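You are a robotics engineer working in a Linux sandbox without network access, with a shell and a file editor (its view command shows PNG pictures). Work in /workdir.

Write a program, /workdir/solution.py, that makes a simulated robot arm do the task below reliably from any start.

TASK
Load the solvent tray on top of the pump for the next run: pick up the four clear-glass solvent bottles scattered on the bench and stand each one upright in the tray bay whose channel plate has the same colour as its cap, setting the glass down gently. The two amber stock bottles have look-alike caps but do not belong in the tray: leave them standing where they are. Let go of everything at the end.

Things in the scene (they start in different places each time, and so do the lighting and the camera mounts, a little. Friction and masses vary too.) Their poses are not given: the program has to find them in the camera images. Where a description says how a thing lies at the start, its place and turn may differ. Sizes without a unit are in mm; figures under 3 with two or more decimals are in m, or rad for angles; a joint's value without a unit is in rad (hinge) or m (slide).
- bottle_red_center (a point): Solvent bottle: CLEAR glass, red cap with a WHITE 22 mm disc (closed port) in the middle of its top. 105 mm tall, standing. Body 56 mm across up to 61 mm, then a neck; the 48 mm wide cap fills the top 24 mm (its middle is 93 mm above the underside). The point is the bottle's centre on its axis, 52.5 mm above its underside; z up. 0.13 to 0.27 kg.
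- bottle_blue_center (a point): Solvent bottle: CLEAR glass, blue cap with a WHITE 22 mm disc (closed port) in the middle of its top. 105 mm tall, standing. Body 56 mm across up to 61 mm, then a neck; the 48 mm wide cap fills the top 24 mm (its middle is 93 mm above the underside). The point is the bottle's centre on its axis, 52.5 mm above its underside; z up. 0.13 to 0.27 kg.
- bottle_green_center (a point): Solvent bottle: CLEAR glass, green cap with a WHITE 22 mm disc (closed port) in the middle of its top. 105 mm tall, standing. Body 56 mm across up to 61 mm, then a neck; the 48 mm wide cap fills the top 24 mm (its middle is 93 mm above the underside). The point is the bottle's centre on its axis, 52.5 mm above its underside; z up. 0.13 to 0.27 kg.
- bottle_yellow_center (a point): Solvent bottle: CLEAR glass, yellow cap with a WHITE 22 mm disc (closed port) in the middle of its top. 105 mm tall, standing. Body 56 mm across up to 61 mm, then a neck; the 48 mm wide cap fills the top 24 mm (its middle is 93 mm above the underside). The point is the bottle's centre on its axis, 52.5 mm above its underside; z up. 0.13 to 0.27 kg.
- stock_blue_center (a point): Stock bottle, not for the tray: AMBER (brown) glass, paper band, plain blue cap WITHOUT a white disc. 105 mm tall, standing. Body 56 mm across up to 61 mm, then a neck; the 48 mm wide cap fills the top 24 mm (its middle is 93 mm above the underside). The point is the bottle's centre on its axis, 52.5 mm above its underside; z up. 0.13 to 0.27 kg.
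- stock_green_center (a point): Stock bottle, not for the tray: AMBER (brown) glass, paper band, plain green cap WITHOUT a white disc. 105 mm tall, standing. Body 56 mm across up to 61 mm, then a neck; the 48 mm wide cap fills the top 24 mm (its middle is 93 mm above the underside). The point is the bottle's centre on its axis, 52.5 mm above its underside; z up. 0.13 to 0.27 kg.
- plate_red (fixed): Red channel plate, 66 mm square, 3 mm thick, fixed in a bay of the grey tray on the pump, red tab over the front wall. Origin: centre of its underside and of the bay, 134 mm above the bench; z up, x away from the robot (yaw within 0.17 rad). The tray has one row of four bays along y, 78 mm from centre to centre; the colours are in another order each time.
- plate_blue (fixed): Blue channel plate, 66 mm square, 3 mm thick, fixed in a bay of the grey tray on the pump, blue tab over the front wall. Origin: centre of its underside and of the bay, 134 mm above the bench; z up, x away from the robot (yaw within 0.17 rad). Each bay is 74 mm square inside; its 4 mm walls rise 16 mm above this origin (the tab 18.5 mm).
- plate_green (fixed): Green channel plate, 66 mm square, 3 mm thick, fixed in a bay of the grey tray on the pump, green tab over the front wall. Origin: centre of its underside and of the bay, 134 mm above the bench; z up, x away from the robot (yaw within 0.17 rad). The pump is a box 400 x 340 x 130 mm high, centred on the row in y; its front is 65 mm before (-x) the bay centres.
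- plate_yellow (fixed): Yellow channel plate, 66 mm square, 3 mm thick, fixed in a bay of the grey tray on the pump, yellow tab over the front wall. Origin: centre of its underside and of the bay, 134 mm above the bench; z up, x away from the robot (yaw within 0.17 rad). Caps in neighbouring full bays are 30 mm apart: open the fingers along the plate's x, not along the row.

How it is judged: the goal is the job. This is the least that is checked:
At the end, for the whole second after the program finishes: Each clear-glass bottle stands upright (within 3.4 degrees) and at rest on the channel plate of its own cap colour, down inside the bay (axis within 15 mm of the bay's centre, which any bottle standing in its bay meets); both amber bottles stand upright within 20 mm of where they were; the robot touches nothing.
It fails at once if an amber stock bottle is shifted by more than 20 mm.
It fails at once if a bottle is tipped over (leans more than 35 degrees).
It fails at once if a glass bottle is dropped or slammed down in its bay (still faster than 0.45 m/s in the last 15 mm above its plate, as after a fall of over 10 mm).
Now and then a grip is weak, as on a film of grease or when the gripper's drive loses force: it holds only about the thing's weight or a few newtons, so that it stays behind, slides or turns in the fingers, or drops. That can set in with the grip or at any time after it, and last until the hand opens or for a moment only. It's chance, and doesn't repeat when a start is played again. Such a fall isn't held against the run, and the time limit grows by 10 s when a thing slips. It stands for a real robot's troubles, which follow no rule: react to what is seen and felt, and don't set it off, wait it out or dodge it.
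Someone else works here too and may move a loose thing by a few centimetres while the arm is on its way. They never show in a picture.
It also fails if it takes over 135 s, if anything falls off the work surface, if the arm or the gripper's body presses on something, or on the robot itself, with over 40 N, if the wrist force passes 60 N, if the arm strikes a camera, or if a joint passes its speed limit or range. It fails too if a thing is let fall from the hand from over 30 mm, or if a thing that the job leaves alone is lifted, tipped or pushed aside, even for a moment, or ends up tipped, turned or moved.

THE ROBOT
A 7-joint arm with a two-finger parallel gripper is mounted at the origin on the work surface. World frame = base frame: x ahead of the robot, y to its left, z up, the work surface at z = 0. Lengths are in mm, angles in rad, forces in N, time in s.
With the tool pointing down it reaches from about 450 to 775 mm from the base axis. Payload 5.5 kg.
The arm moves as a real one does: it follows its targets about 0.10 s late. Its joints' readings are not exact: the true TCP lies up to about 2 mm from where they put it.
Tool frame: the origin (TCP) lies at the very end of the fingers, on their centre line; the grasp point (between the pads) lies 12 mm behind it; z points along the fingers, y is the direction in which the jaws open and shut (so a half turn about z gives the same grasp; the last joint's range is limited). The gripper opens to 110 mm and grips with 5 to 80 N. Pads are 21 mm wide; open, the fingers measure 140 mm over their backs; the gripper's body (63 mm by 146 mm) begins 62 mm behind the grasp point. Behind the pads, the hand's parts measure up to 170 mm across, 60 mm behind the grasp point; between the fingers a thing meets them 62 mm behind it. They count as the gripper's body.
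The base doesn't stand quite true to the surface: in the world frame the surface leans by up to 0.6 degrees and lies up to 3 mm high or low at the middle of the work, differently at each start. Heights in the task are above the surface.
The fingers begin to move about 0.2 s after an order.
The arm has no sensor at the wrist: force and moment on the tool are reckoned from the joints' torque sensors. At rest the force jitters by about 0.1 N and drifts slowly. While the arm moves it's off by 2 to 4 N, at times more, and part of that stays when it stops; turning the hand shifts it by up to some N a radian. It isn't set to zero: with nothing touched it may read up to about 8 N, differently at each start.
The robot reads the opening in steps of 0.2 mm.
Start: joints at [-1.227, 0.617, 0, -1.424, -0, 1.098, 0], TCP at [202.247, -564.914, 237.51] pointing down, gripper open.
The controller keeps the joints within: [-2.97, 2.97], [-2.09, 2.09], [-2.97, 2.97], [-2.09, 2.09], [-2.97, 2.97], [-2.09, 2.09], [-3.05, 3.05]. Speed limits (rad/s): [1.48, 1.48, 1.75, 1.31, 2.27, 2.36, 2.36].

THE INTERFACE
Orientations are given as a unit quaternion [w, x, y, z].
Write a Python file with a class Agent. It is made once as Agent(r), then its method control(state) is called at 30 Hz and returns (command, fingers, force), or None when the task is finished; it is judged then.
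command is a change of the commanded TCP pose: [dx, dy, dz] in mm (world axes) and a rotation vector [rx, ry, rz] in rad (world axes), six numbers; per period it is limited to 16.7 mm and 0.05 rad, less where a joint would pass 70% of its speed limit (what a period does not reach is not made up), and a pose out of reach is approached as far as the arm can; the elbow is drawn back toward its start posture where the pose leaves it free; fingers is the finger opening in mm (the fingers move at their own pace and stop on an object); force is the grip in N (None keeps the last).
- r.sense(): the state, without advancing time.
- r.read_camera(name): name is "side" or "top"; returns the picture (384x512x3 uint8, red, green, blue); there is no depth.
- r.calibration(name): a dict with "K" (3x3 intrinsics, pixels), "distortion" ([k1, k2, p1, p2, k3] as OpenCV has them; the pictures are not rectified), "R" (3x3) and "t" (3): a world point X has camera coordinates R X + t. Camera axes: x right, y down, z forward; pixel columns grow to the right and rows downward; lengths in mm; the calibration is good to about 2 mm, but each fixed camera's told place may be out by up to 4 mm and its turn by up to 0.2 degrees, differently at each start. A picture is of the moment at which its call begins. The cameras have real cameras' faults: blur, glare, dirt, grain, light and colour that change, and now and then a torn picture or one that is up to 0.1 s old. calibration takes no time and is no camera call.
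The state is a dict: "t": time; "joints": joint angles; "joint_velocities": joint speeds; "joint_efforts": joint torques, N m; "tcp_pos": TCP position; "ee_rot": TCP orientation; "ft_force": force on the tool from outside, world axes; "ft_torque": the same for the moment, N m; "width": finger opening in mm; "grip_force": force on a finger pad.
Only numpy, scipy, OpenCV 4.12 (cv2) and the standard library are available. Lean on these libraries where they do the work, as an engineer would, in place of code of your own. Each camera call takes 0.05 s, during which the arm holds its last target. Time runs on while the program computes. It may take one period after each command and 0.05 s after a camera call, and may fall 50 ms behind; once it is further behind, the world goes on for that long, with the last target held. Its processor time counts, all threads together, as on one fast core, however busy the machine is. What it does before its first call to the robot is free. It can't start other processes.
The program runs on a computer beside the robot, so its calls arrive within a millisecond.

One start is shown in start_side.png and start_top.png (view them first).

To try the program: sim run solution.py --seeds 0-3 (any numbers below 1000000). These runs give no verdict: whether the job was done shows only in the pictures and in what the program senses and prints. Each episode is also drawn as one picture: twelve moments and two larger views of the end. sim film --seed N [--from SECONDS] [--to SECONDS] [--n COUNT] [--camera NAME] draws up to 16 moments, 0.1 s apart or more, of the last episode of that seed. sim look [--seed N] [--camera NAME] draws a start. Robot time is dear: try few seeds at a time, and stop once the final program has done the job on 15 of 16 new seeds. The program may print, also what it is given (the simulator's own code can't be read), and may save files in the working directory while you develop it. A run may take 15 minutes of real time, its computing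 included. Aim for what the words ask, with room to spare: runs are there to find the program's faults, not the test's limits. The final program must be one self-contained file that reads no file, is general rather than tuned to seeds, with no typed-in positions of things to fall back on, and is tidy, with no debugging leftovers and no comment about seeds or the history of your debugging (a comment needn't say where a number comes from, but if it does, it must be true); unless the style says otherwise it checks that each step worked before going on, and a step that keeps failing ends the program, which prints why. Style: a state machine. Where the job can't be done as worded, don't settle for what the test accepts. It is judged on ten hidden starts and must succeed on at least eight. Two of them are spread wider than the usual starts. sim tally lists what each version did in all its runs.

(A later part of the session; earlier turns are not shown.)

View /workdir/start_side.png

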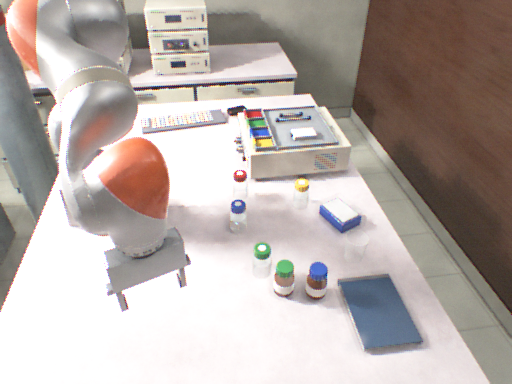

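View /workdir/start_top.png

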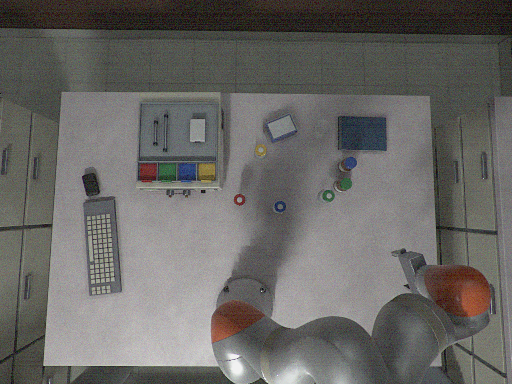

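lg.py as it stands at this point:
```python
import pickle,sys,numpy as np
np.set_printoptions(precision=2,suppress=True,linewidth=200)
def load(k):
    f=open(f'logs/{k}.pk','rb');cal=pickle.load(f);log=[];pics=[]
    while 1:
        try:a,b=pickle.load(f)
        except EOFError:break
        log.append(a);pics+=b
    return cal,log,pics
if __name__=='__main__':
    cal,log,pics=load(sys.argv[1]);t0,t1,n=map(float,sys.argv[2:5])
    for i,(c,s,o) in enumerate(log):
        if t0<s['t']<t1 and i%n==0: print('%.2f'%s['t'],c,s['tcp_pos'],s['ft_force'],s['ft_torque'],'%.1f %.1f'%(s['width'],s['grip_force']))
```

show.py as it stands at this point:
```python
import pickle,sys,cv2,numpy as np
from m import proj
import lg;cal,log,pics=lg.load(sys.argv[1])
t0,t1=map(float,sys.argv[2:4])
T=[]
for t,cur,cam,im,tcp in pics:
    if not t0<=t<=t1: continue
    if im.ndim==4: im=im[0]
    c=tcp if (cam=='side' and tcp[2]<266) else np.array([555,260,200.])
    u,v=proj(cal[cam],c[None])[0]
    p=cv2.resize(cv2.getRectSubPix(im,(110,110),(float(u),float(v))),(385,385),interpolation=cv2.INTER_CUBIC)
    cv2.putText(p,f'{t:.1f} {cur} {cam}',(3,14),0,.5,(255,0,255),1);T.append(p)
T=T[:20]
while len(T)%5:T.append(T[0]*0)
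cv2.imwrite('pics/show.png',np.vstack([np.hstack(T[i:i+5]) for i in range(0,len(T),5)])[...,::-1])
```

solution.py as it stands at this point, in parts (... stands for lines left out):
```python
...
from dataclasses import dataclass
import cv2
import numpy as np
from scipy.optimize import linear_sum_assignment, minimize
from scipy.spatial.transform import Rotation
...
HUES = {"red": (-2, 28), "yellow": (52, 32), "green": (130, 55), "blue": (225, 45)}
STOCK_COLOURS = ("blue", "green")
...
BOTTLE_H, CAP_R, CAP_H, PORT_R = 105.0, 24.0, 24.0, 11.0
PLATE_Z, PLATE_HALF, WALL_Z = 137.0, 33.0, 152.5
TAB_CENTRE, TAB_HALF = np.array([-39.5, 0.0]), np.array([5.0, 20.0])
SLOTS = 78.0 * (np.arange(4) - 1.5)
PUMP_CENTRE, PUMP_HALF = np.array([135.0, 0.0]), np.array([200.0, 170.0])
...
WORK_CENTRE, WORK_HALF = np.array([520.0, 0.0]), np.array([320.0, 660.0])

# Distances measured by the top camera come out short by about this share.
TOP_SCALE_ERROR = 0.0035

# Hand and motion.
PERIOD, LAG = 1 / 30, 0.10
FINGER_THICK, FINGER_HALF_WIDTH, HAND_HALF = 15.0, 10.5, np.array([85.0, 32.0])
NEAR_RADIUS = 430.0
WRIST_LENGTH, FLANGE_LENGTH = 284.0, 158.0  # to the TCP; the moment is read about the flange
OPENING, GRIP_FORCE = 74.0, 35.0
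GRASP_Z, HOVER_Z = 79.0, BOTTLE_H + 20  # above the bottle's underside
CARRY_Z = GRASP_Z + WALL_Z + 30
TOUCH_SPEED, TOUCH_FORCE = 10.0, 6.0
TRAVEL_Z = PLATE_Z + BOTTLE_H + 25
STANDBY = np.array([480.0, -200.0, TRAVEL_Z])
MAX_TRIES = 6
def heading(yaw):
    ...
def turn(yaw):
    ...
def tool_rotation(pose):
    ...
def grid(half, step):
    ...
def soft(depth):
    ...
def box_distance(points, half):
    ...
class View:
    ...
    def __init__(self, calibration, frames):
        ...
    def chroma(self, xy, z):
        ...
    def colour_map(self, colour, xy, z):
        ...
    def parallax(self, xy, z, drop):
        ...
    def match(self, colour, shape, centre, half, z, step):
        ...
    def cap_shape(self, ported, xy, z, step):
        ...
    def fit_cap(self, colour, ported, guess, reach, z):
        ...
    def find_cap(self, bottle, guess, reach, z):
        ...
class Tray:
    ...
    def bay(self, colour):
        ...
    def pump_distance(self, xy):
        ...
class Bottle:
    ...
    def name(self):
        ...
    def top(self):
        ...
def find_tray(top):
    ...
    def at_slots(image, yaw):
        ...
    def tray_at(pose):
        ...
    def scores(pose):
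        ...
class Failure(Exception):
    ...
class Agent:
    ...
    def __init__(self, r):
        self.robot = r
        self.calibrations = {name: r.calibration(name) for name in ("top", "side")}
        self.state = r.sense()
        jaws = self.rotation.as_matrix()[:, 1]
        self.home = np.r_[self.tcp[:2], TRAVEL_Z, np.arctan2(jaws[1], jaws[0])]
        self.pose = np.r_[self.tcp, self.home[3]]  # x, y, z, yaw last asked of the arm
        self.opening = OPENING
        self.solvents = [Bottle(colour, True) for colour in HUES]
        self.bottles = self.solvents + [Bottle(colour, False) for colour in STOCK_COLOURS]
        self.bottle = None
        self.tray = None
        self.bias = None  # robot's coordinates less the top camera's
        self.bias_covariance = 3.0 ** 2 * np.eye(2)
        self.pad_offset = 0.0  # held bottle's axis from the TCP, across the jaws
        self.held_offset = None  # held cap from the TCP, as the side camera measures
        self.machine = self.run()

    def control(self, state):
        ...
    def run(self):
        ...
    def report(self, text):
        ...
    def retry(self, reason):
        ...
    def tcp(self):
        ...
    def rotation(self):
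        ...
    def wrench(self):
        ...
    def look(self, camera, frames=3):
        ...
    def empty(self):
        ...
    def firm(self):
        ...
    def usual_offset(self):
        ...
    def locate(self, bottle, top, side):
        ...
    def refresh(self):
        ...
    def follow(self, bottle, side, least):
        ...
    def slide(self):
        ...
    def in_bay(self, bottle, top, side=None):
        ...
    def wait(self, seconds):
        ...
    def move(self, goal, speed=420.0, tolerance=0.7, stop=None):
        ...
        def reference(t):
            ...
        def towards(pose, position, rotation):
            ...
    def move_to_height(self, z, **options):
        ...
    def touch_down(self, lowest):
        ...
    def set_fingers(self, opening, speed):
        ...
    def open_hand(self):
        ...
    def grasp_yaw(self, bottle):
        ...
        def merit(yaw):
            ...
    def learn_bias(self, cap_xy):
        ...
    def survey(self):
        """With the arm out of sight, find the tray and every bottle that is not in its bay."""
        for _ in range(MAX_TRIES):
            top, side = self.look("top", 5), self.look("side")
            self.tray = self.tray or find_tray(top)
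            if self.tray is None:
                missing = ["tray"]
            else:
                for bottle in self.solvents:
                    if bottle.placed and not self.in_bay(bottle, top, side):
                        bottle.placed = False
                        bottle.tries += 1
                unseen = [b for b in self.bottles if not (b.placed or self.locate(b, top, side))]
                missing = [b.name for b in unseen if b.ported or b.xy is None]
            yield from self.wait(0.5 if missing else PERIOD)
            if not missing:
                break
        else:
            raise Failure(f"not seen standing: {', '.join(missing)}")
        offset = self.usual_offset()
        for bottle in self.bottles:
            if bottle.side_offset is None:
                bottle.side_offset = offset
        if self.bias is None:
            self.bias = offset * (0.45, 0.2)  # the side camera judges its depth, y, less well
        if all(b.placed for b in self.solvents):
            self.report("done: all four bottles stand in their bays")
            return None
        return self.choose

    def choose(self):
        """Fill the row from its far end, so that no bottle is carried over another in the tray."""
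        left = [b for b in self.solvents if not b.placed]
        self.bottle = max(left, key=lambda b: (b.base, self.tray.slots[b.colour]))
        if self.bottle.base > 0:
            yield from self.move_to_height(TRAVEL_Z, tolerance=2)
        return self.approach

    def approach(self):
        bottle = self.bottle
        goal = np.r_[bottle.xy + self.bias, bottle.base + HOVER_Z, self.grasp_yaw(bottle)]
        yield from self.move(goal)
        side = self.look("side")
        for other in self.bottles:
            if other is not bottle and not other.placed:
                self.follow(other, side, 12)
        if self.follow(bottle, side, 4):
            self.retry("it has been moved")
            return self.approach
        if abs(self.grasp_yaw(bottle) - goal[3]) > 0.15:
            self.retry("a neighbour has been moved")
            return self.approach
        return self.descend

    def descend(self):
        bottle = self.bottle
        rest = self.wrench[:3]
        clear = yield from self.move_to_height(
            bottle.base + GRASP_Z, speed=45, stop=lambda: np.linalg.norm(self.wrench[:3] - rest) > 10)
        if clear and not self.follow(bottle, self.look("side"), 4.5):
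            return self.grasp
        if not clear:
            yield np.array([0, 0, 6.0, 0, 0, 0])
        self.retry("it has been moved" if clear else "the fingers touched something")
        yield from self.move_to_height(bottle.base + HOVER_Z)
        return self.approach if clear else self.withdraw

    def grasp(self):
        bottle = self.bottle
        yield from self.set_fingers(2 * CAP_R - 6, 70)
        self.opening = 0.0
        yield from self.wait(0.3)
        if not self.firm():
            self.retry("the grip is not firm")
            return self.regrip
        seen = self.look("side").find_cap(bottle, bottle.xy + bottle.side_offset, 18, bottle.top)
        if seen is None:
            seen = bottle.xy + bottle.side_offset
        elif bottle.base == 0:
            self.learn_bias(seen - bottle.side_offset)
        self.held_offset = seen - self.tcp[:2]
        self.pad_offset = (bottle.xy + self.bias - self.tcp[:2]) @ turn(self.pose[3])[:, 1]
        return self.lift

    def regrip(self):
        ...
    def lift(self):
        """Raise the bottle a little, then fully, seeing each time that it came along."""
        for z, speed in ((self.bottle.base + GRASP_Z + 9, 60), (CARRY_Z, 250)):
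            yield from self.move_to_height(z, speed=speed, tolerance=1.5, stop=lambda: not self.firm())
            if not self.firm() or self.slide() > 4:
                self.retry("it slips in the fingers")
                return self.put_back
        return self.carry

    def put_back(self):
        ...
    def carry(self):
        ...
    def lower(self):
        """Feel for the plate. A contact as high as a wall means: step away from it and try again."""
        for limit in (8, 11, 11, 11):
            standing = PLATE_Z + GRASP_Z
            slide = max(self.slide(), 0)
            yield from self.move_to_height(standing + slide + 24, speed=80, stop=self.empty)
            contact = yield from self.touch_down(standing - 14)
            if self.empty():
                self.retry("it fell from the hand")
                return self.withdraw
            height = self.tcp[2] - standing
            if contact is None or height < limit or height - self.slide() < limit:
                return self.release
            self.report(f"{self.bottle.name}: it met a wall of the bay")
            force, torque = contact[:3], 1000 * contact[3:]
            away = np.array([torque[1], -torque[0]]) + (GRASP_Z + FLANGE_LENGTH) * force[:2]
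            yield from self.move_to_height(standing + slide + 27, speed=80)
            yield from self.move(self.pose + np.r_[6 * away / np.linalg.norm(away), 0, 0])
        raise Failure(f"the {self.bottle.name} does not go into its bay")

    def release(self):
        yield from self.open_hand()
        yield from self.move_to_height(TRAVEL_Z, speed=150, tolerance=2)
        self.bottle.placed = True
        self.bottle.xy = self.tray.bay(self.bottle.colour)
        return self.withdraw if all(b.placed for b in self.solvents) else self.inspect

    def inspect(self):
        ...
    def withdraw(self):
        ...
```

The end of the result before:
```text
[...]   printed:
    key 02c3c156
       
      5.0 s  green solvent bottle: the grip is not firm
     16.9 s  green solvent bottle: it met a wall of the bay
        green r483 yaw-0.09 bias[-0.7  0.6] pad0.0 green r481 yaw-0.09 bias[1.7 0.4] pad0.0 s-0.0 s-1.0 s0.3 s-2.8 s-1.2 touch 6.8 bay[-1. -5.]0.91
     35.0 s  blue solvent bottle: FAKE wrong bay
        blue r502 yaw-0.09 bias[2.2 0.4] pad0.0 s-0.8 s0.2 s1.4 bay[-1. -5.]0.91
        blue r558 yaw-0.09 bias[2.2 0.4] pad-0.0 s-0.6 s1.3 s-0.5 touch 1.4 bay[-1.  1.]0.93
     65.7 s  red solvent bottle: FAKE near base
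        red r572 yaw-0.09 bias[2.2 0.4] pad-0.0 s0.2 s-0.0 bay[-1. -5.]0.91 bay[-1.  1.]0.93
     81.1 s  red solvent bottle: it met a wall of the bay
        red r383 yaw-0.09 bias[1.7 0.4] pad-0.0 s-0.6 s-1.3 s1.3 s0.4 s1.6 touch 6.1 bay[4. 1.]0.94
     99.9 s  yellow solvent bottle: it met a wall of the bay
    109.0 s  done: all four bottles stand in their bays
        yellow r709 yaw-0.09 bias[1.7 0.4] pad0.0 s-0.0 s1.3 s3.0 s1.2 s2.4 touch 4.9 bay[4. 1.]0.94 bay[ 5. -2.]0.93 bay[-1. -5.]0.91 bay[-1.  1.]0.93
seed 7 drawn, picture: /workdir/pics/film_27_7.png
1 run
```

```bash
cd /workdir; python3 lg.py 02c3c156 72.5 85.5 7;  python3 show.py 02c3c156 70 86
```

View /workdir/pics/show.png

View /workdir/pics/film_27_7.png

```text
72.53 descend [380.19 -60.59 118.29] [ 0.36 -5.72  0.45] [-0.62 -0.28  0.28] 74.1 0.0
72.77 descend [380.15 -60.65 109.39] [ 1.72 -4.2   0.44] [-0.47 -0.4   0.15] 74.1 0.0
73.00 descend [380.14 -60.64  99.04] [ 1.06 -3.76 -0.08] [-0.44 -0.36  0.15] 74.1 0.0
73.23 descend [380.16 -60.63  89.26] [ 0.77 -3.37 -0.62] [-0.43 -0.37  0.14] 74.1 0.0
73.47 descend [380.17 -60.65  81.99] [ 0.9  -2.98 -1.77] [-0.44 -0.43  0.11] 74.1 0.0
73.70 descend [380.15 -60.63  79.09] [ 1.4  -4.89 -1.16] [-0.6  -0.45  0.18] 74.1 0.0
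74.08 grasp [380.18 -60.66  78.93] [ 1.44 -4.19 -0.91] [-0.54 -0.43  0.17] 74.1 0.0
74.32 grasp [380.19 -60.66  78.95] [ 1.31 -4.39 -0.85] [-0.55 -0.44  0.17] 59.9 0.0
74.55 grasp [380.28 -60.66  78.97] [ 1.86 -4.52  2.29] [-0.53 -0.51  0.15] 49.3 35.0
74.78 grasp [380.28 -60.65  78.98] [ 1.81 -4.48  2.17] [-0.53 -0.53  0.16] 49.3 35.0
75.17 lift [380.28 -60.67  78.98] [ 1.99 -4.56  1.87] [-0.54 -0.55  0.15] 49.3 35.0
75.40 lift [380.14 -60.67  85.92] [ 2.15 -5.67 -1.51] [-0.69 -0.55  0.2 ] 49.3 35.0
75.78 lift [380.02 -60.64  91.23] [ 1.29 -5.13 -4.5 ] [-0.64 -0.5   0.21] 49.3 35.0
76.02 lift [380.26 -60.65 123.5 ] [ 1.14 -4.34 -3.26] [-0.52 -0.47  0.16] 49.3 35.0
76.25 lift [380.4  -60.71 177.59] [ 2.07 -4.88 -2.36] [-0.59 -0.56  0.15] 49.3 35.0
76.48 lift [380.26 -60.65 230.8 ] [ 2.95 -3.97 -1.3 ] [-0.51 -0.64  0.04] 49.3 35.0
76.72 lift [380.13 -60.64 259.49] [ 1.93 -4.63 -1.73] [-0.64 -0.57  0.14] 49.3 35.0
77.10 carry [381.71 -58.   261.88] [ 0.69 -5.75 -1.63] [-0.57 -0.35  0.17] 49.3 35.0
77.33 carry [399.22 -30.45 261.57] [ 0.89 -6.45 -1.7 ] [-0.64 -0.28  0.21] 49.3 35.0
77.57 carry [431.49  21.44 261.54] [-0.48 -5.72 -1.9 ] [-0.64 -0.05  0.17] 49.3 35.0
77.80 carry [471.49  85.18 261.61] [ 1.87 -4.26 -1.22] [-0.48 -0.16  0.09] 49.3 35.0
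78.03 carry [509.99 147.11 261.5 ] [ 1.1  -5.47 -2.42] [-0.73 -0.14  0.22] 49.3 35.0
78.27 carry [538.98 193.82 261.4 ] [ 0.76 -3.38 -1.81] [-0.4  -0.06  0.18] 49.3 35.0
78.50 carry [550.71 212.5  261.39] [ 1.43 -3.9  -1.63] [-0.46 -0.14  0.12] 49.3 35.0
78.88 lower [551.53 213.23 257.33] [ 1.37 -3.92 -0.98] [-0.46 -0.17  0.08] 49.3 35.0
79.12 lower [551.16 212.97 243.09] [ 1.11 -5.76 -1.94] [-0.6  -0.08  0.17] 49.3 35.0
79.35 lower [551.22 212.96 240.62] [ 1.53 -4.42 -1.63] [-0.5  -0.19  0.1 ] 49.3 35.0
79.58 lower [551.24 212.97 238.31] [ 1.26 -4.23 -1.3 ] [-0.46 -0.16  0.08] 49.3 35.0
79.82 lower [551.24 212.94 235.96] [ 2.76 -3.9  -1.41] [-0.42 -0.31 -0.  ] 49.3 35.0
80.05 lower [551.23 212.96 233.65] [ 1.77 -3.28 -1.39] [-0.35 -0.19  0.03] 49.3 35.0
80.28 lower [551.25 212.93 231.31] [ 2.68 -5.05 -0.78] [-0.5  -0.27  0.04] 49.3 35.0
80.52 lower [551.22 212.99 228.98] [ 1.03 -6.22 -1.28] [-0.67 -0.1   0.19] 49.3 35.0
80.75 lower [551.21 213.03 227.01] [-4.8  -5.35 17.37] [-0.68  0.9   0.08] 49.3 35.0
80.98 lower [551.24 213.09 227.05] [-4.3  -5.14 13.64] [-0.64  0.77  0.11] 49.3 35.0
81.37 lower [551.18 212.97 228.45] [ 0.8  -3.54 -3.02] [-0.38 -0.1   0.08] 49.3 35.0
81.60 lower [551.38 213.05 242.01] [ 2.29 -3.79 -1.14] [-0.47 -0.29  0.03] 49.3 35.0
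81.83 lower [550.21 213.31 244.3 ] [ 3.55 -4.18 -0.67] [-0.38 -0.35 -0.01] 49.3 35.0
82.22 lower [545.51 214.46 244.38] [ 1.76 -4.93 -1.58] [-0.54 -0.21  0.09] 49.3 35.0
82.45 lower [545.41 214.45 242.09] [ 1.45 -5.16 -2.59] [-0.6  -0.18  0.13] 49.3 35.0
82.68 lower [545.42 214.49 240.9 ] [ 1.05 -6.75 -2.34] [-0.81 -0.13  0.21] 49.3 35.0
82.92 lower [545.42 214.49 238.62] [ 1.91 -4.96 -0.73] [-0.49 -0.2   0.08] 49.3 35.0
83.15 lower [545.41 214.5  236.26] [ 0.41 -5.34 -0.73] [-0.55 -0.01  0.18] 49.3 35.0
83.38 lower [545.44 214.49 233.95] [ 1.06 -3.57 -0.74] [-0.36 -0.09  0.09] 49.3 35.0
83.62 lower [545.44 214.48 231.62] [ 1.44 -4.9   0.16] [-0.47 -0.09  0.12] 49.3 35.0
83.85 lower [545.42 214.51 229.27] [ 0.26 -4.49 -0.42] [-0.44  0.03  0.17] 49.3 35.0
84.08 lower [545.43 214.5  226.94] [ 0.91 -5.18  0.34] [-0.48 -0.03  0.16] 49.3 35.0
84.32 lower [545.44 214.48 224.63] [ 1.38 -4.02 -0.96] [-0.44 -0.13  0.09] 49.3 35.0
84.55 lower [545.46 214.45 222.31] [ 0.49 -3.22 -0.71] [-0.31  0.    0.1 ] 49.3 35.0
84.78 lower [545.59 214.56 221.87] [-0.64 -3.94  9.38] [-0.39  0.4   0.12] 49.3 35.0
85.02 release [545.45 214.53 222.08] [ 0.25 -4.51  1.92] [-0.47  0.12  0.13] 49.3 35.0
85.25 release [545.49 214.5  222.07] [ 0.94 -4.19  0.43] [-0.43 -0.11  0.12] 59.7 0.2
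85.48 release [545.46 214.47 222.06] [ 0.65 -3.91  1.24] [-0.37 -0.03  0.12] 73.9 0.0
```

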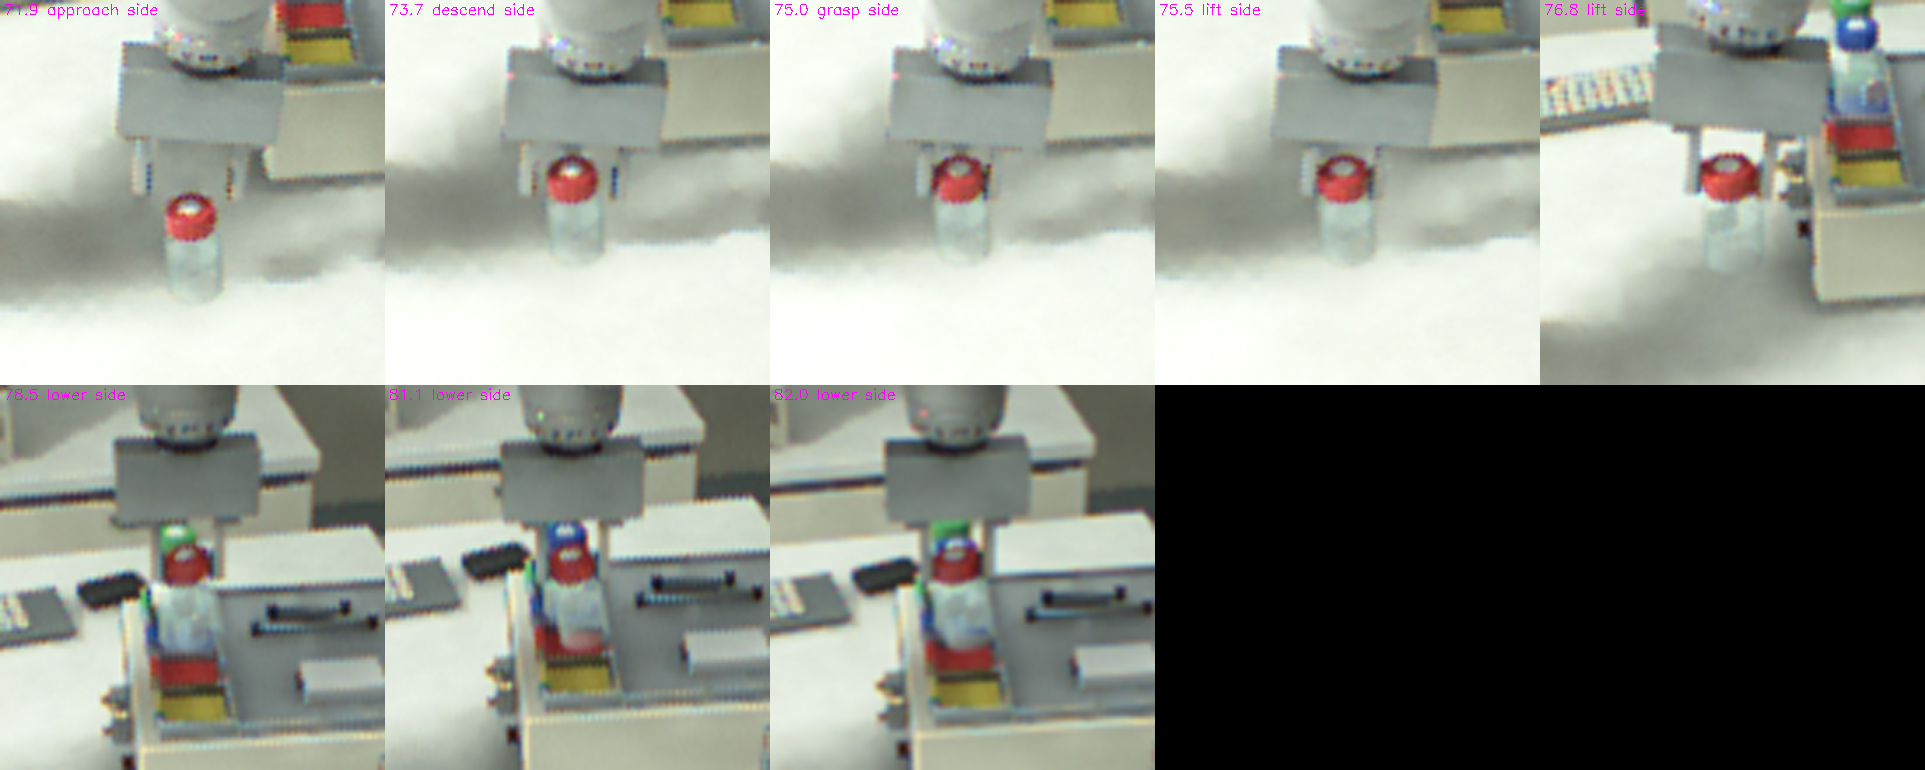

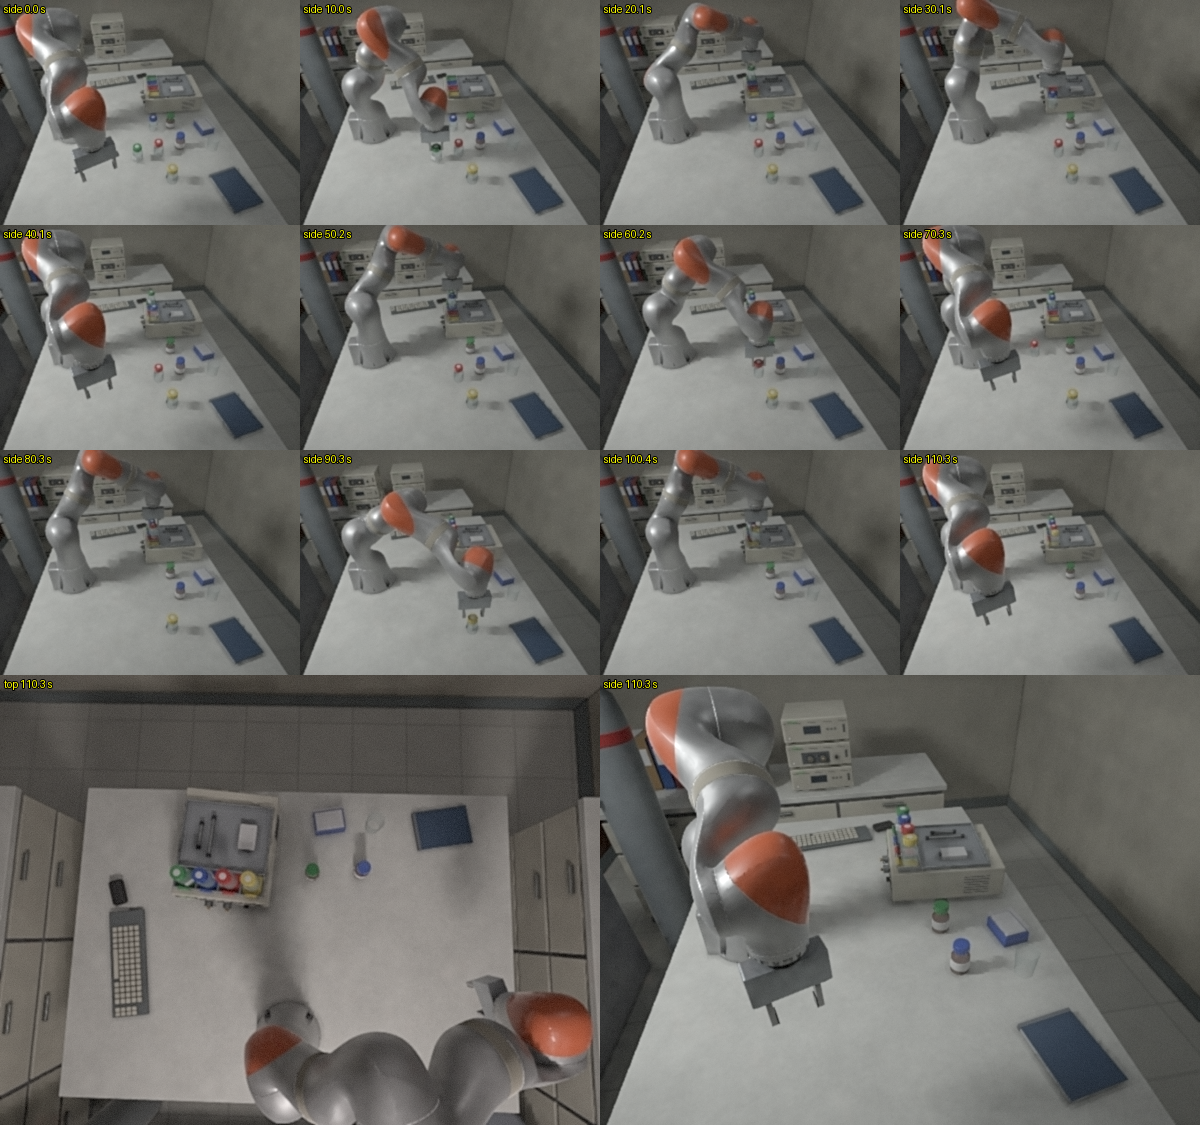

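```bash
cd /workdir; python3 - <<'E'
import lg,numpy as np
c,log,p=lg.load('02c3c156'); print(np.abs([s['joints'] for _,s,_ in log]).max(0))
s=open('solution.py').read()
def rep(a,b):
    global s
    assert s.count(a)==1,a
    s=s.replace(a,b)
rep("NEAR_RADIUS = 430.0\n","NEAR_RADIUS = 420.0  # closer in, an upright hand brings the elbow near its limit\n")
rep("self.slide() > 4:","self.slide() > 4 + 1.5 * self.bottle.tries:")
rep('self.look("side"), 4.5):','self.look("side"), 4.5 + 0.5 * bottle.tries):')
rep('''                        bottle.placed = False
                        bottle.tries += 1
''','''                        self.bottle, bottle.placed = bottle, False
                        self.retry("it does not stand in its bay")
''')
rep('''            self.bottle''' + '''.placed = True''' if False else '''    def choose(self):''','''    def choose(self):''')
rep('''    def approach(self):
''','''    def approach(self):
        """Hover over the cap and see that the bottles are still where they were."""
''')
rep('''    def descend(self):
''','''    def descend(self):
        """Bring the open fingers down beside the cap, touching nothing."""
''')
rep('''    def grasp(self):
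''','''    def grasp(self):
        """Close slowly, check the grip and note how the cap sits in the hand."""
''')
rep('''            away = np.array''','''            # The moment points to the part of the bottle's rim that bears the load.
            away = np.array''')
rep('''            standing = PLATE_Z + GRASP_Z
            slide''','''            slide''')
rep('''        for limit in (8,''','''        standing = PLATE_Z + GRASP_Z
        for limit in (8,''')
open('solution.py','w').write(s)
E
cat solution.py; awk 'length>115' solution.py
```

```text
[1.23 1.06 0.23 2.04 0.12 1.35 2.28]
"""Stand four solvent bottles in the tray bays of their cap colours.

The top camera finds the tray and the caps. The side camera follows a cap while the
arm hides it from above. Lengths are in mm; yaw is the direction in which the jaws open.
"""
from dataclasses import dataclass

import cv2
import numpy as np
from scipy.optimize import linear_sum_assignment, minimize
from scipy.spatial.transform import Rotation

cv2.setNumThreads(1)

# Colours: hue and tolerance, in degrees.
HUES = {"red": (-2, 28), "yellow": (52, 32), "green": (130, 55), "blue": (225, 45)}
STOCK_COLOURS = ("blue", "green")

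# Bottles, tray and pump.
BOTTLE_H, CAP_R, CAP_H, PORT_R = 105.0, 24.0, 24.0, 11.0
PLATE_Z, PLATE_HALF, WALL_Z = 137.0, 33.0, 152.5
TAB_CENTRE, TAB_HALF = np.array([-39.5, 0.0]), np.array([5.0, 20.0])
SLOTS = 78.0 * (np.arange(4) - 1.5)
PUMP_CENTRE, PUMP_HALF = np.array([135.0, 0.0]), np.array([200.0, 170.0])

# The searched area covers what the arm reaches ahead of its base.
WORK_CENTRE, WORK_HALF = np.array([520.0, 0.0]), np.array([320.0, 660.0])

# Distances measured by the top camera come out short by about this share.
TOP_SCALE_ERROR = 0.0035

# Hand and motion.
PERIOD, LAG = 1 / 30, 0.10
FINGER_THICK, FINGER_HALF_WIDTH, HAND_HALF = 15.0, 10.5, np.array([85.0, 32.0])
NEAR_RADIUS = 420.0  # closer in, an upright hand brings the elbow near its limit
WRIST_LENGTH, FLANGE_LENGTH = 284.0, 158.0  # to the TCP; the moment is read about the flange
OPENING, GRIP_FORCE = 74.0, 35.0
GRASP_Z, HOVER_Z = 79.0, BOTTLE_H + 20  # above the bottle's underside
CARRY_Z = GRASP_Z + WALL_Z + 30
TOUCH_SPEED, TOUCH_FORCE = 10.0, 6.0
TRAVEL_Z = PLATE_Z + BOTTLE_H + 25
STANDBY = np.array([480.0, -200.0, TRAVEL_Z])
MAX_TRIES = 6


def heading(yaw):
    return np.array([np.cos(yaw), np.sin(yaw)])


def turn(yaw):
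    return np.column_stack([heading(yaw), heading(yaw + np.pi / 2)])


def tool_rotation(pose):
    """Fingers down at pose (x, y, z, yaw), with the wrist leaning outward close to the base."""
    x, y, _, yaw = pose
    c, s = heading(yaw)
    radius = np.hypot(x, y)
    lean = max(NEAR_RADIUS - radius, 0) / WRIST_LENGTH * np.array([-y, x, 0]) / radius
    return Rotation.from_rotvec(lean) * Rotation.from_matrix([[-s, c, 0], [c, s, 0], [0, 0, -1]])


def grid(half, step):
    """Points of a regular grid about zero, shaped (nx, ny, 2)."""
    counts = (np.broadcast_to(half, 2) // step).astype(int)
    return np.dstack(np.meshgrid(*[step * np.arange(-n, n + 1) for n in counts], indexing="ij"))


def soft(depth):
    """Blurred inside (1) or outside (0) of a shape, from the depth within its edge."""
    return 0.5 + 0.5 * np.tanh(depth / 2)


def box_distance(points, half):
    """Distance from a rectangle about zero, negative inside it."""
    beyond = np.abs(points) - half
    return np.linalg.norm(np.maximum(beyond, 0), axis=-1) + np.minimum(beyond.max(axis=-1), 0)


class View:
    """A picture, read on level planes of the world."""

    def __init__(self, calibration, frames):
        self.rotation, self.shift = calibration["R"], calibration["t"]
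        self.eye = -self.rotation.T @ self.shift
        image = frames[0] if len(frames) == 1 else np.median(frames, axis=0)
        self.intrinsics = calibration["K"]
        self.image = image.astype(np.float32)
        if np.any(calibration["distortion"]):
            self.image = cv2.undistort(self.image, self.intrinsics, calibration["distortion"])
        bench = self.chroma(WORK_CENTRE + grid((160, 400), 20), 0.0)
        self.neutral = np.median(bench.reshape(-1, 2), axis=0)

    def chroma(self, xy, z):
        plane = np.column_stack([self.rotation[:, :2], z * self.rotation[:, 2] + self.shift])
        pixels = cv2.perspectiveTransform(xy.astype(np.float32), self.intrinsics @ plane)
        rgb = cv2.remap(self.image, pixels, None, cv2.INTER_LINEAR, borderMode=cv2.BORDER_REPLICATE)
        return np.log(rgb + 20) @ np.array([[1, 0], [-0.5, 0.866], [-0.5, -0.866]], np.float32)

    def colour_map(self, colour, xy, z):
        hue, tolerance = HUES[colour]
        a, b = np.moveaxis(self.chroma(xy, z) - self.neutral, -1, 0)
        off = (np.degrees(np.arctan2(b, a)) - hue + 180) % 360 - 180
        return (np.hypot(a, b) * np.exp(-(off / tolerance) ** 4)).astype(np.float32)

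    def parallax(self, xy, z, drop):
        """How far a point that lies drop below plane z seems shifted on that plane."""
        return (self.eye[:2] - xy) * drop / (self.eye[2] - z + drop)

    def match(self, colour, shape, centre, half, z, step):
        """Points of a window, and the correlation of the shape with the colour at each."""
        xy = centre + grid(half, step)
        margin = np.array(shape.shape) // 2
        wide = centre + grid((np.array(xy.shape[:2]) // 2 + margin + 0.5) * step, step)
        strength = self.colour_map(colour, wide, z)
        shape = (shape - shape.mean()).astype(np.float32)
        size = shape.shape[::-1]
        variance = cv2.blur(strength ** 2, size) - cv2.blur(strength, size) ** 2
        variance = np.maximum(variance[margin[0]:-margin[0], margin[1]:-margin[1]], 0)
        product = cv2.matchTemplate(strength, shape, cv2.TM_CCORR) / shape.size
        noise = 0.02  # keeps grain on a colourless patch from scoring
        return xy, product / (shape.std() * np.sqrt(variance + noise ** 2))

    def cap_shape(self, ported, xy, z, step):
        skirt = self.parallax(xy, z, CAP_H)
        points = grid(CAP_R + 9 + np.abs(skirt), step)
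        along = np.clip(points @ skirt / max(skirt @ skirt, 1e-6), 0, 1)
        shape = soft(CAP_R - np.linalg.norm(points - along[..., None] * skirt, axis=2))
        return shape * soft(np.linalg.norm(points, axis=2) - PORT_R) if ported else shape

    def fit_cap(self, colour, ported, guess, reach, z):
        """Best centre near guess for a cap whose top is at height z, and its correlation."""
        for half, step in ((reach, 3.0), (4.0, 1.0)):
            shape = self.cap_shape(ported, guess, z, step)
            xy, score = self.match(colour, shape, guess, half, z, step)
            best = np.unravel_index(score.argmax(), score.shape)
            guess = xy[best]
        return guess, score[best]

    def find_cap(self, bottle, guess, reach, z):
        """Centre of this bottle's cap near guess; None if hidden or if it is the look-alike."""
        xy, score = self.fit_cap(bottle.colour, bottle.ported, guess, reach, z)
        if score < 0.65 or self.fit_cap(bottle.colour, not bottle.ported, xy, 3, z)[1] > score:
            return None
        return xy


@dataclass
class Tray:
    centre: np.ndarray
    yaw: float
    slots: dict

    def bay(self, colour):
        return self.centre + self.slots[colour] * turn(self.yaw)[:, 1]

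    def pump_distance(self, xy):
        return box_distance((xy - self.centre) @ turn(self.yaw) - PUMP_CENTRE, PUMP_HALF)


@dataclass
class Bottle:
    colour: str
    ported: bool
    xy: np.ndarray = None           # as the top camera measures
    side_offset: np.ndarray = None  # side camera's measure less the top camera's
    base: float = 0.0               # height of what it stands on
    placed: bool = False
    tries: int = 0

    @property
    def name(self):
        return f"{self.colour} {'solvent' if self.ported else 'stock'} bottle"

    @property
    def top(self):
        return self.base + BOTTLE_H


def find_tray(top):
    """The row of four plates, or None."""
    step = 4.0
    square = soft(PLATE_HALF - np.abs(grid(46, step)).max(axis=2))
    xy = WORK_CENTRE + grid(WORK_HALF, step)
    maps = [top.match(c, square, WORK_CENTRE, WORK_HALF, PLATE_Z, step)[1] for c in HUES]

    def at_slots(image, yaw):
        shifts = np.rint(np.outer(SLOTS, turn(yaw)[:, 1]) / step).astype(int)
        return np.array([np.roll(image, -shift, axis=(0, 1)) for shift in shifts])

    any_plate = np.max(maps, axis=0)
    yaws = np.linspace(-0.36, 0.36, 25)
    rows = np.array([at_slots(any_plate, yaw).sum(axis=0) for yaw in yaws])
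    k, i, j = np.unravel_index(rows.argmax(), rows.shape)
    fits = np.array([at_slots(m, yaws[k])[:, i, j] for m in maps])
    slots = dict(zip(HUES, SLOTS[linear_sum_assignment(-fits)[1]]))

    patches = {}
    for colour in HUES:
        points = Tray(xy[i, j], yaws[k], slots).bay(colour) + grid(52, 2.0)
        strength = top.colour_map(colour, points, PLATE_Z).ravel()
        patches[colour] = points.reshape(-1, 2), np.minimum(strength, np.percentile(strength, 75))

    def tray_at(pose):
        return Tray(pose[:2], pose[2] / 100, slots)

    def scores(pose):
        tray = tray_at(pose)
        axes = turn(tray.yaw)
        for colour, (points, strength) in patches.items():
            bay = tray.bay(colour)
            plate = (points - bay) @ axes
            tab = plate - top.parallax(bay, PLATE_Z, PLATE_Z - WALL_Z) @ axes - TAB_CENTRE
            depth = np.maximum((PLATE_HALF - np.abs(plate)).min(axis=1), (TAB_HALF - np.abs(tab)).min(axis=1))
            yield np.corrcoef(soft(depth), strength + 1e-9 * depth)[0, 1]

    start = np.r_[xy[i, j], 100 * yaws[k]]
    pose = minimize(lambda p: -sum(scores(p)), start, method="Nelder-Mead",
                    options={"initial_simplex": start + 2 * np.eye(4, 3), "xatol": 0.1, "fatol": 1e-3}).x
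    return tray_at(pose) if sorted(scores(pose))[1] > 0.8 else None


class Failure(Exception):
    """The job cannot go on."""


class Agent:
    """Each state is a generator that yields arm commands and returns the next state."""

    def __init__(self, r):
        self.robot = r
        self.calibrations = {name: r.calibration(name) for name in ("top", "side")}
        self.state = r.sense()
        jaws = self.rotation.as_matrix()[:, 1]
        self.home = np.r_[self.tcp[:2], TRAVEL_Z, np.arctan2(jaws[1], jaws[0])]
        self.pose = np.r_[self.tcp, self.home[3]]  # x, y, z, yaw last asked of the arm
        self.opening = OPENING
        self.solvents = [Bottle(colour, True) for colour in HUES]
        self.bottles = self.solvents + [Bottle(colour, False) for colour in STOCK_COLOURS]
        self.bottle = None
        self.tray = None
        self.bias = None  # robot's coordinates less the top camera's
        self.bias_covariance = 3.0 ** 2 * np.eye(2)
        self.pad_offset = 0.0  # held bottle's axis from the TCP, across the jaws
        self.held_offset = None  # held cap from the TCP, as the side camera measures
        self.machine = self.run()

    def control(self, state):
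        self.state = state
        command = next(self.machine, None)
        return None if command is None else (command, self.opening, GRIP_FORCE)

    def run(self):
        state = self.survey
        try:
            while state is not None:
                state = yield from state()
        except Failure as failure:
            self.report(f"stopped: {failure}")

    def report(self, text):
        print(f"{self.state['t']:5.1f} s  {text}")

    def retry(self, reason):
        self.report(f"{self.bottle.name}: {reason}")
        self.bottle.tries += 1
        if self.bottle.tries >= MAX_TRIES:
            raise Failure(f"the {self.bottle.name} failed {MAX_TRIES} times, last because {reason}")

    # Sensing

    @property
    def tcp(self):
        return np.asarray(self.state["tcp_pos"])

    @property
    def rotation(self):
        return Rotation.from_quat(self.state["ee_rot"], scalar_first=True)

    @property
    def wrench(self):
        return np.r_[self.state["ft_force"], self.state["ft_torque"]]

    def look(self, camera, frames=3):
        return View(self.calibrations[camera], [self.robot.read_camera(camera) for _ in range(frames)])

    def empty(self):
        return self.state["width"] < 2 * CAP_R - 6

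    def firm(self):
        return abs(self.state["width"] - 2 * CAP_R) < 3 and self.state["grip_force"] > 0.6 * GRIP_FORCE

    def usual_offset(self):
        """What the side camera commonly measures, less what the top camera does."""
        offsets = [b.side_offset for b in self.bottles if b.side_offset is not None]
        return np.median(offsets, axis=0) if offsets else np.zeros(2)

    def locate(self, bottle, top, side):
        """Search for a standing bottle; after a mishap on the pump too. True if found."""
        sightings = []
        for base in (0.0, PLATE_Z) if bottle.tries else (0.0,):
            z = base + BOTTLE_H
            xy = top.find_cap(bottle, WORK_CENTRE, WORK_HALF, z)
            if xy is not None:
                seen = side.find_cap(bottle, xy, 24, z)
            else:
                seen = side.find_cap(bottle, WORK_CENTRE, WORK_HALF, z)
                xy = None if seen is None else top.find_cap(bottle, seen, 18, z)
            place = seen if xy is None else xy
            if place is not None and (self.tray.pump_distance(place) < 0) == (base > 0):
                sightings.append((xy, seen, base))
        if not sightings:
            return False
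        xy, seen, bottle.base = min(sightings, key=lambda s: (s[0] is None, s[1] is None))
        bottle.side_offset = None if xy is None or seen is None else seen - xy
        bottle.xy = seen - self.usual_offset() if xy is None else xy
        return True

    def refresh(self):
        """Measure again the bottles on the bench that both cameras see."""
        top, side = self.look("top"), self.look("side")
        for bottle in self.bottles:
            xy = None if bottle.placed else top.find_cap(bottle, bottle.xy, 70, bottle.top)
            seen = None if xy is None else side.find_cap(bottle, xy + bottle.side_offset, 6, bottle.top)
            if seen is not None:
                bottle.xy, bottle.side_offset = xy, seen - xy

    def follow(self, bottle, side, least):
        """Update a bottle's place if the side camera shows it moved. True if it did."""
        seen = side.find_cap(bottle, bottle.xy + bottle.side_offset, 75, bottle.top)
        if seen is None or np.linalg.norm(seen - bottle.side_offset - bottle.xy) < least:
            return False
        bottle.xy = seen - bottle.side_offset
        return True

    def slide(self):
        """How far the held bottle has slid down the fingers; 0 if the cap is hidden."""
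        side = self.look("side")
        z = self.tcp[2] - GRASP_Z + BOTTLE_H
        due = self.tcp[:2] + self.held_offset
        per_mm = side.parallax(due, z, 1.0)
        seen = side.find_cap(self.bottle, due + 10 * per_mm, (15, 36), z)
        return 0.0 if seen is None else (seen - due) @ per_mm / (per_mm @ per_mm)

    def in_bay(self, bottle, top, side=None):
        """Whether the cap is over its bay; the side camera stands in where the top one is blind."""
        bay, z = self.tray.bay(bottle.colour), PLATE_Z + BOTTLE_H
        xy, slack = top.find_cap(bottle, bay, 36, z), 12
        if xy is None and side is not None:
            bay = bay + self.usual_offset()
            xy, slack = side.find_cap(bottle, bay, 36, z), (13, 22)
        return xy is not None and np.all(np.abs((xy - bay) @ turn(self.tray.yaw)) < slack)

    # Motion

    def wait(self, seconds):
        for _ in range(round(seconds / PERIOD)):
            yield np.zeros(6)

    def move(self, goal, speed=420.0, tolerance=0.7, stop=None):
        """Go straight to (x, y, z, yaw), making up any lag. False if stop() cut it short."""
        start, way = self.pose, goal - self.pose
        length = np.linalg.norm(way[:3])
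        duration = max(1.5 * length / speed, np.sqrt(length / 200), 1.5 * abs(way[3]), 0.2)

        def reference(t):
            s = np.clip(t / duration, 0, 1)
            return start + way * s * s * (3 - 2 * s)

        def towards(pose, position, rotation):
            return np.r_[pose[:3] - position, (tool_rotation(pose) * rotation.inv()).as_rotvec()]

        for t in np.arange(0, duration + 3, PERIOD):
            self.pose = reference(t)
            if stop is not None and stop():
                return False
            lag = towards(reference(t - LAG), self.tcp, self.rotation)
            if t > duration + LAG and np.linalg.norm(lag * (1, 1, 1, 150, 150, 50)) < tolerance:
                return True
            yield towards(reference(t + PERIOD), self.pose[:3], tool_rotation(self.pose)) + 0.12 * lag
        raise Failure(f"the arm does not reach {np.round(goal[:3])}")

    def move_to_height(self, z, **options):
        return (yield from self.move(np.r_[self.pose[:2], z, self.pose[3]], **options))

    def touch_down(self, lowest):
        """Creep down until the bottle stands. Gives the contact's wrench, or None without one."""
        ease = np.array([0, 0, TOUCH_SPEED * LAG / 2, 0, 0, 0])  # half the way still under order
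        free, bumps, contact = [self.wrench], [], None
        while contact is None and self.tcp[2] > lowest and not self.empty():
            yield np.array([0, 0, -TOUCH_SPEED * PERIOD, 0, 0, 0])
            rest = np.median(free[-20:], axis=0)
            if self.wrench[2] - rest[2] < TOUCH_FORCE:
                free.append(self.wrench)
                continue
            bump = self.wrench - rest
            bumps.append(self.tcp[2])
            yield ease
            yield from self.wait(2 * LAG)
            if self.wrench[2] - rest[2] > TOUCH_FORCE:
                contact = self.wrench - rest
                yield ease
            elif len(bumps) >= 3 and bumps[-3] - bumps[-1] < 1:  # a weak grip gives way
                contact = bump
        yield from self.wait(LAG)
        self.pose = np.r_[self.tcp, self.pose[3]]
        return contact

    def set_fingers(self, opening, speed):
        while self.opening != opening:
            self.opening = np.clip(opening, self.opening - speed * PERIOD, self.opening + speed * PERIOD)
            yield np.zeros(6)
        yield from self.wait(0.35)

    def open_hand(self):
        self.opening = self.state["width"]
        yield from self.set_fingers(OPENING, 150)
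        for _ in range(60):
            if self.state["width"] > OPENING - 3:
                return
            yield np.zeros(6)
        raise Failure("the hand does not open")

    def grasp_yaw(self, bottle):
        """Jaw direction with room for the hand, as near to the tray's as may be."""
        if bottle.base > 0:
            return self.tray.yaw
        others = np.array([b.xy - bottle.xy for b in self.bottles if b is not bottle])
        finger_half = (OPENING / 2 + FINGER_THICK, FINGER_HALF_WIDTH)
        corners = HAND_HALF * [(1, 1), (1, -1), (-1, 1), (-1, -1)]

        def merit(yaw):
            axes = turn(yaw)
            room = min(box_distance(others @ axes, finger_half).min() - CAP_R,
                       self.tray.pump_distance(bottle.xy + corners @ axes.T).min() + 8)
            return min(room, 20) - 9 * (yaw - self.tray.yaw) ** 2

        return max(self.tray.yaw + np.linspace(-0.8, 1.6, 49), key=merit)

    def learn_bias(self, cap_xy):
        """The jaws centre the cap on the TCP, which tells the cameras' error along them."""
        jaws = heading(self.pose[3])
        error = (self.tcp[:2] - cap_xy - self.bias) @ jaws
        gain = self.bias_covariance @ jaws / (jaws @ self.bias_covariance @ jaws + 1.5 ** 2)
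        self.bias = self.bias + gain * error
        self.bias_covariance = self.bias_covariance - np.outer(gain, jaws @ self.bias_covariance)

    # States

    def survey(self):
        """With the arm out of sight, find the tray and every bottle that is not in its bay."""
        for _ in range(MAX_TRIES):
            top, side = self.look("top", 5), self.look("side")
            self.tray = self.tray or find_tray(top)
            if self.tray is None:
                missing = ["tray"]
            else:
                for bottle in self.solvents:
                    if bottle.placed and not self.in_bay(bottle, top, side):
                        self.bottle, bottle.placed = bottle, False
                        self.retry("it does not stand in its bay")
                unseen = [b for b in self.bottles if not (b.placed or self.locate(b, top, side))]
                missing = [b.name for b in unseen if b.ported or b.xy is None]
            yield from self.wait(0.5 if missing else PERIOD)
            if not missing:
                break
        else:
            raise Failure(f"not seen standing: {', '.join(missing)}")
        offset = self.usual_offset()
        for bottle in self.bottles:
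            if bottle.side_offset is None:
                bottle.side_offset = offset
        if self.bias is None:
            self.bias = offset * (0.45, 0.2)  # the side camera judges its depth, y, less well
        if all(b.placed for b in self.solvents):
            self.report("done: all four bottles stand in their bays")
            return None
        return self.choose

    def choose(self):
        """Fill the row from its far end, so that no bottle is carried over another in the tray."""
        left = [b for b in self.solvents if not b.placed]
        self.bottle = max(left, key=lambda b: (b.base, self.tray.slots[b.colour]))
        if self.bottle.base > 0:
            yield from self.move_to_height(TRAVEL_Z, tolerance=2)
        return self.approach

    def approach(self):
        """Hover over the cap and see that the bottles are still where they were."""
        bottle = self.bottle
        goal = np.r_[bottle.xy + self.bias, bottle.base + HOVER_Z, self.grasp_yaw(bottle)]
        yield from self.move(goal)
        side = self.look("side")
        for other in self.bottles:
            if other is not bottle and not other.placed:
                self.follow(other, side, 12)
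        if self.follow(bottle, side, 4):
            self.retry("it has been moved")
            return self.approach
        if abs(self.grasp_yaw(bottle) - goal[3]) > 0.15:
            self.retry("a neighbour has been moved")
            return self.approach
        return self.descend

    def descend(self):
        """Bring the open fingers down beside the cap, touching nothing."""
        bottle = self.bottle
        rest = self.wrench[:3]
        clear = yield from self.move_to_height(
            bottle.base + GRASP_Z, speed=45, stop=lambda: np.linalg.norm(self.wrench[:3] - rest) > 10)
        if clear and not self.follow(bottle, self.look("side"), 4.5 + 0.5 * bottle.tries):
            return self.grasp
        if not clear:
            yield np.array([0, 0, 6.0, 0, 0, 0])
        self.retry("it has been moved" if clear else "the fingers touched something")
        yield from self.move_to_height(bottle.base + HOVER_Z)
        return self.approach if clear else self.withdraw

    def grasp(self):
        """Close slowly, check the grip and note how the cap sits in the hand."""
        bottle = self.bottle
        yield from self.set_fingers(2 * CAP_R - 6, 70)
        self.opening = 0.0
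        yield from self.wait(0.3)
        if not self.firm():
            self.retry("the grip is not firm")
            return self.regrip
        seen = self.look("side").find_cap(bottle, bottle.xy + bottle.side_offset, 18, bottle.top)
        if seen is None:
            seen = bottle.xy + bottle.side_offset
        elif bottle.base == 0:
            self.learn_bias(seen - bottle.side_offset)
        self.held_offset = seen - self.tcp[:2]
        self.pad_offset = (bottle.xy + self.bias - self.tcp[:2]) @ turn(self.pose[3])[:, 1]
        return self.lift

    def regrip(self):
        yield from self.open_hand()
        yield from self.move_to_height(self.bottle.base + HOVER_Z)
        self.follow(self.bottle, self.look("side"), 2.5)
        return self.approach

    def lift(self):
        """Raise the bottle a little, then fully, seeing each time that it came along."""
        for z, speed in ((self.bottle.base + GRASP_Z + 9, 60), (CARRY_Z, 250)):
            yield from self.move_to_height(z, speed=speed, tolerance=1.5, stop=lambda: not self.firm())
            if not self.firm() or self.slide() > 4 + 1.5 * self.bottle.tries:
                self.retry("it slips in the fingers")
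                return self.put_back
        return self.carry

    def put_back(self):
        """Stand a slipping bottle where it was taken, to grip it afresh."""
        standing = self.bottle.base + GRASP_Z
        yield from self.move_to_height(min(self.pose[2], standing + 28), speed=300, tolerance=2, stop=self.empty)
        yield from self.touch_down(standing)
        return self.withdraw if self.empty() else self.regrip

    def carry(self):
        bay = self.tray.bay(self.bottle.colour)
        xy = (bay + TOP_SCALE_ERROR * (bay - self.bottle.xy) + self.bias
              - self.pad_offset * turn(self.tray.yaw)[:, 1])
        if (yield from self.move(np.r_[xy, CARRY_Z, self.tray.yaw], speed=330, stop=self.empty)):
            return self.lower
        self.retry("it fell from the hand")
        return self.withdraw

    def lower(self):
        """Feel for the plate. A contact as high as a wall means: step away from it and try again."""
        standing = PLATE_Z + GRASP_Z
        for limit in (8, 11, 11, 11):
            slide = max(self.slide(), 0)
            yield from self.move_to_height(standing + slide + 24, speed=80, stop=self.empty)
            contact = yield from self.touch_down(standing - 14)
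            if self.empty():
                self.retry("it fell from the hand")
                return self.withdraw
            height = self.tcp[2] - standing
            if contact is None or height < limit or height - self.slide() < limit:
                return self.release
            self.report(f"{self.bottle.name}: it met a wall of the bay")
            force, torque = contact[:3], 1000 * contact[3:]
            # The moment points to the part of the bottle's rim that bears the load.
            away = np.array([torque[1], -torque[0]]) + (GRASP_Z + FLANGE_LENGTH) * force[:2]
            yield from self.move_to_height(standing + slide + 27, speed=80)
            yield from self.move(self.pose + np.r_[6 * away / np.linalg.norm(away), 0, 0])
        raise Failure(f"the {self.bottle.name} does not go into its bay")

    def release(self):
        yield from self.open_hand()
        yield from self.move_to_height(TRAVEL_Z, speed=150, tolerance=2)
        self.bottle.placed = True
        self.bottle.xy = self.tray.bay(self.bottle.colour)
        return self.withdraw if all(b.placed for b in self.solvents) else self.inspect

    def inspect(self):
        """Look at the bench from over the tray, then at the tray from over the bench."""
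        self.refresh()
        yield from self.move(np.r_[STANDBY, self.tray.yaw], tolerance=3)
        if self.in_bay(self.bottle, self.look("top")):
            return self.choose
        self.report(f"{self.bottle.name}: not seen in its bay, looking again")
        return self.withdraw

    def withdraw(self):
        """Take the empty hand out of the cameras' way."""
        yield from self.open_hand()
        yield from self.move_to_height(TRAVEL_Z, tolerance=2)
        yield from self.move(self.home, tolerance=3)
        return self.survey
```

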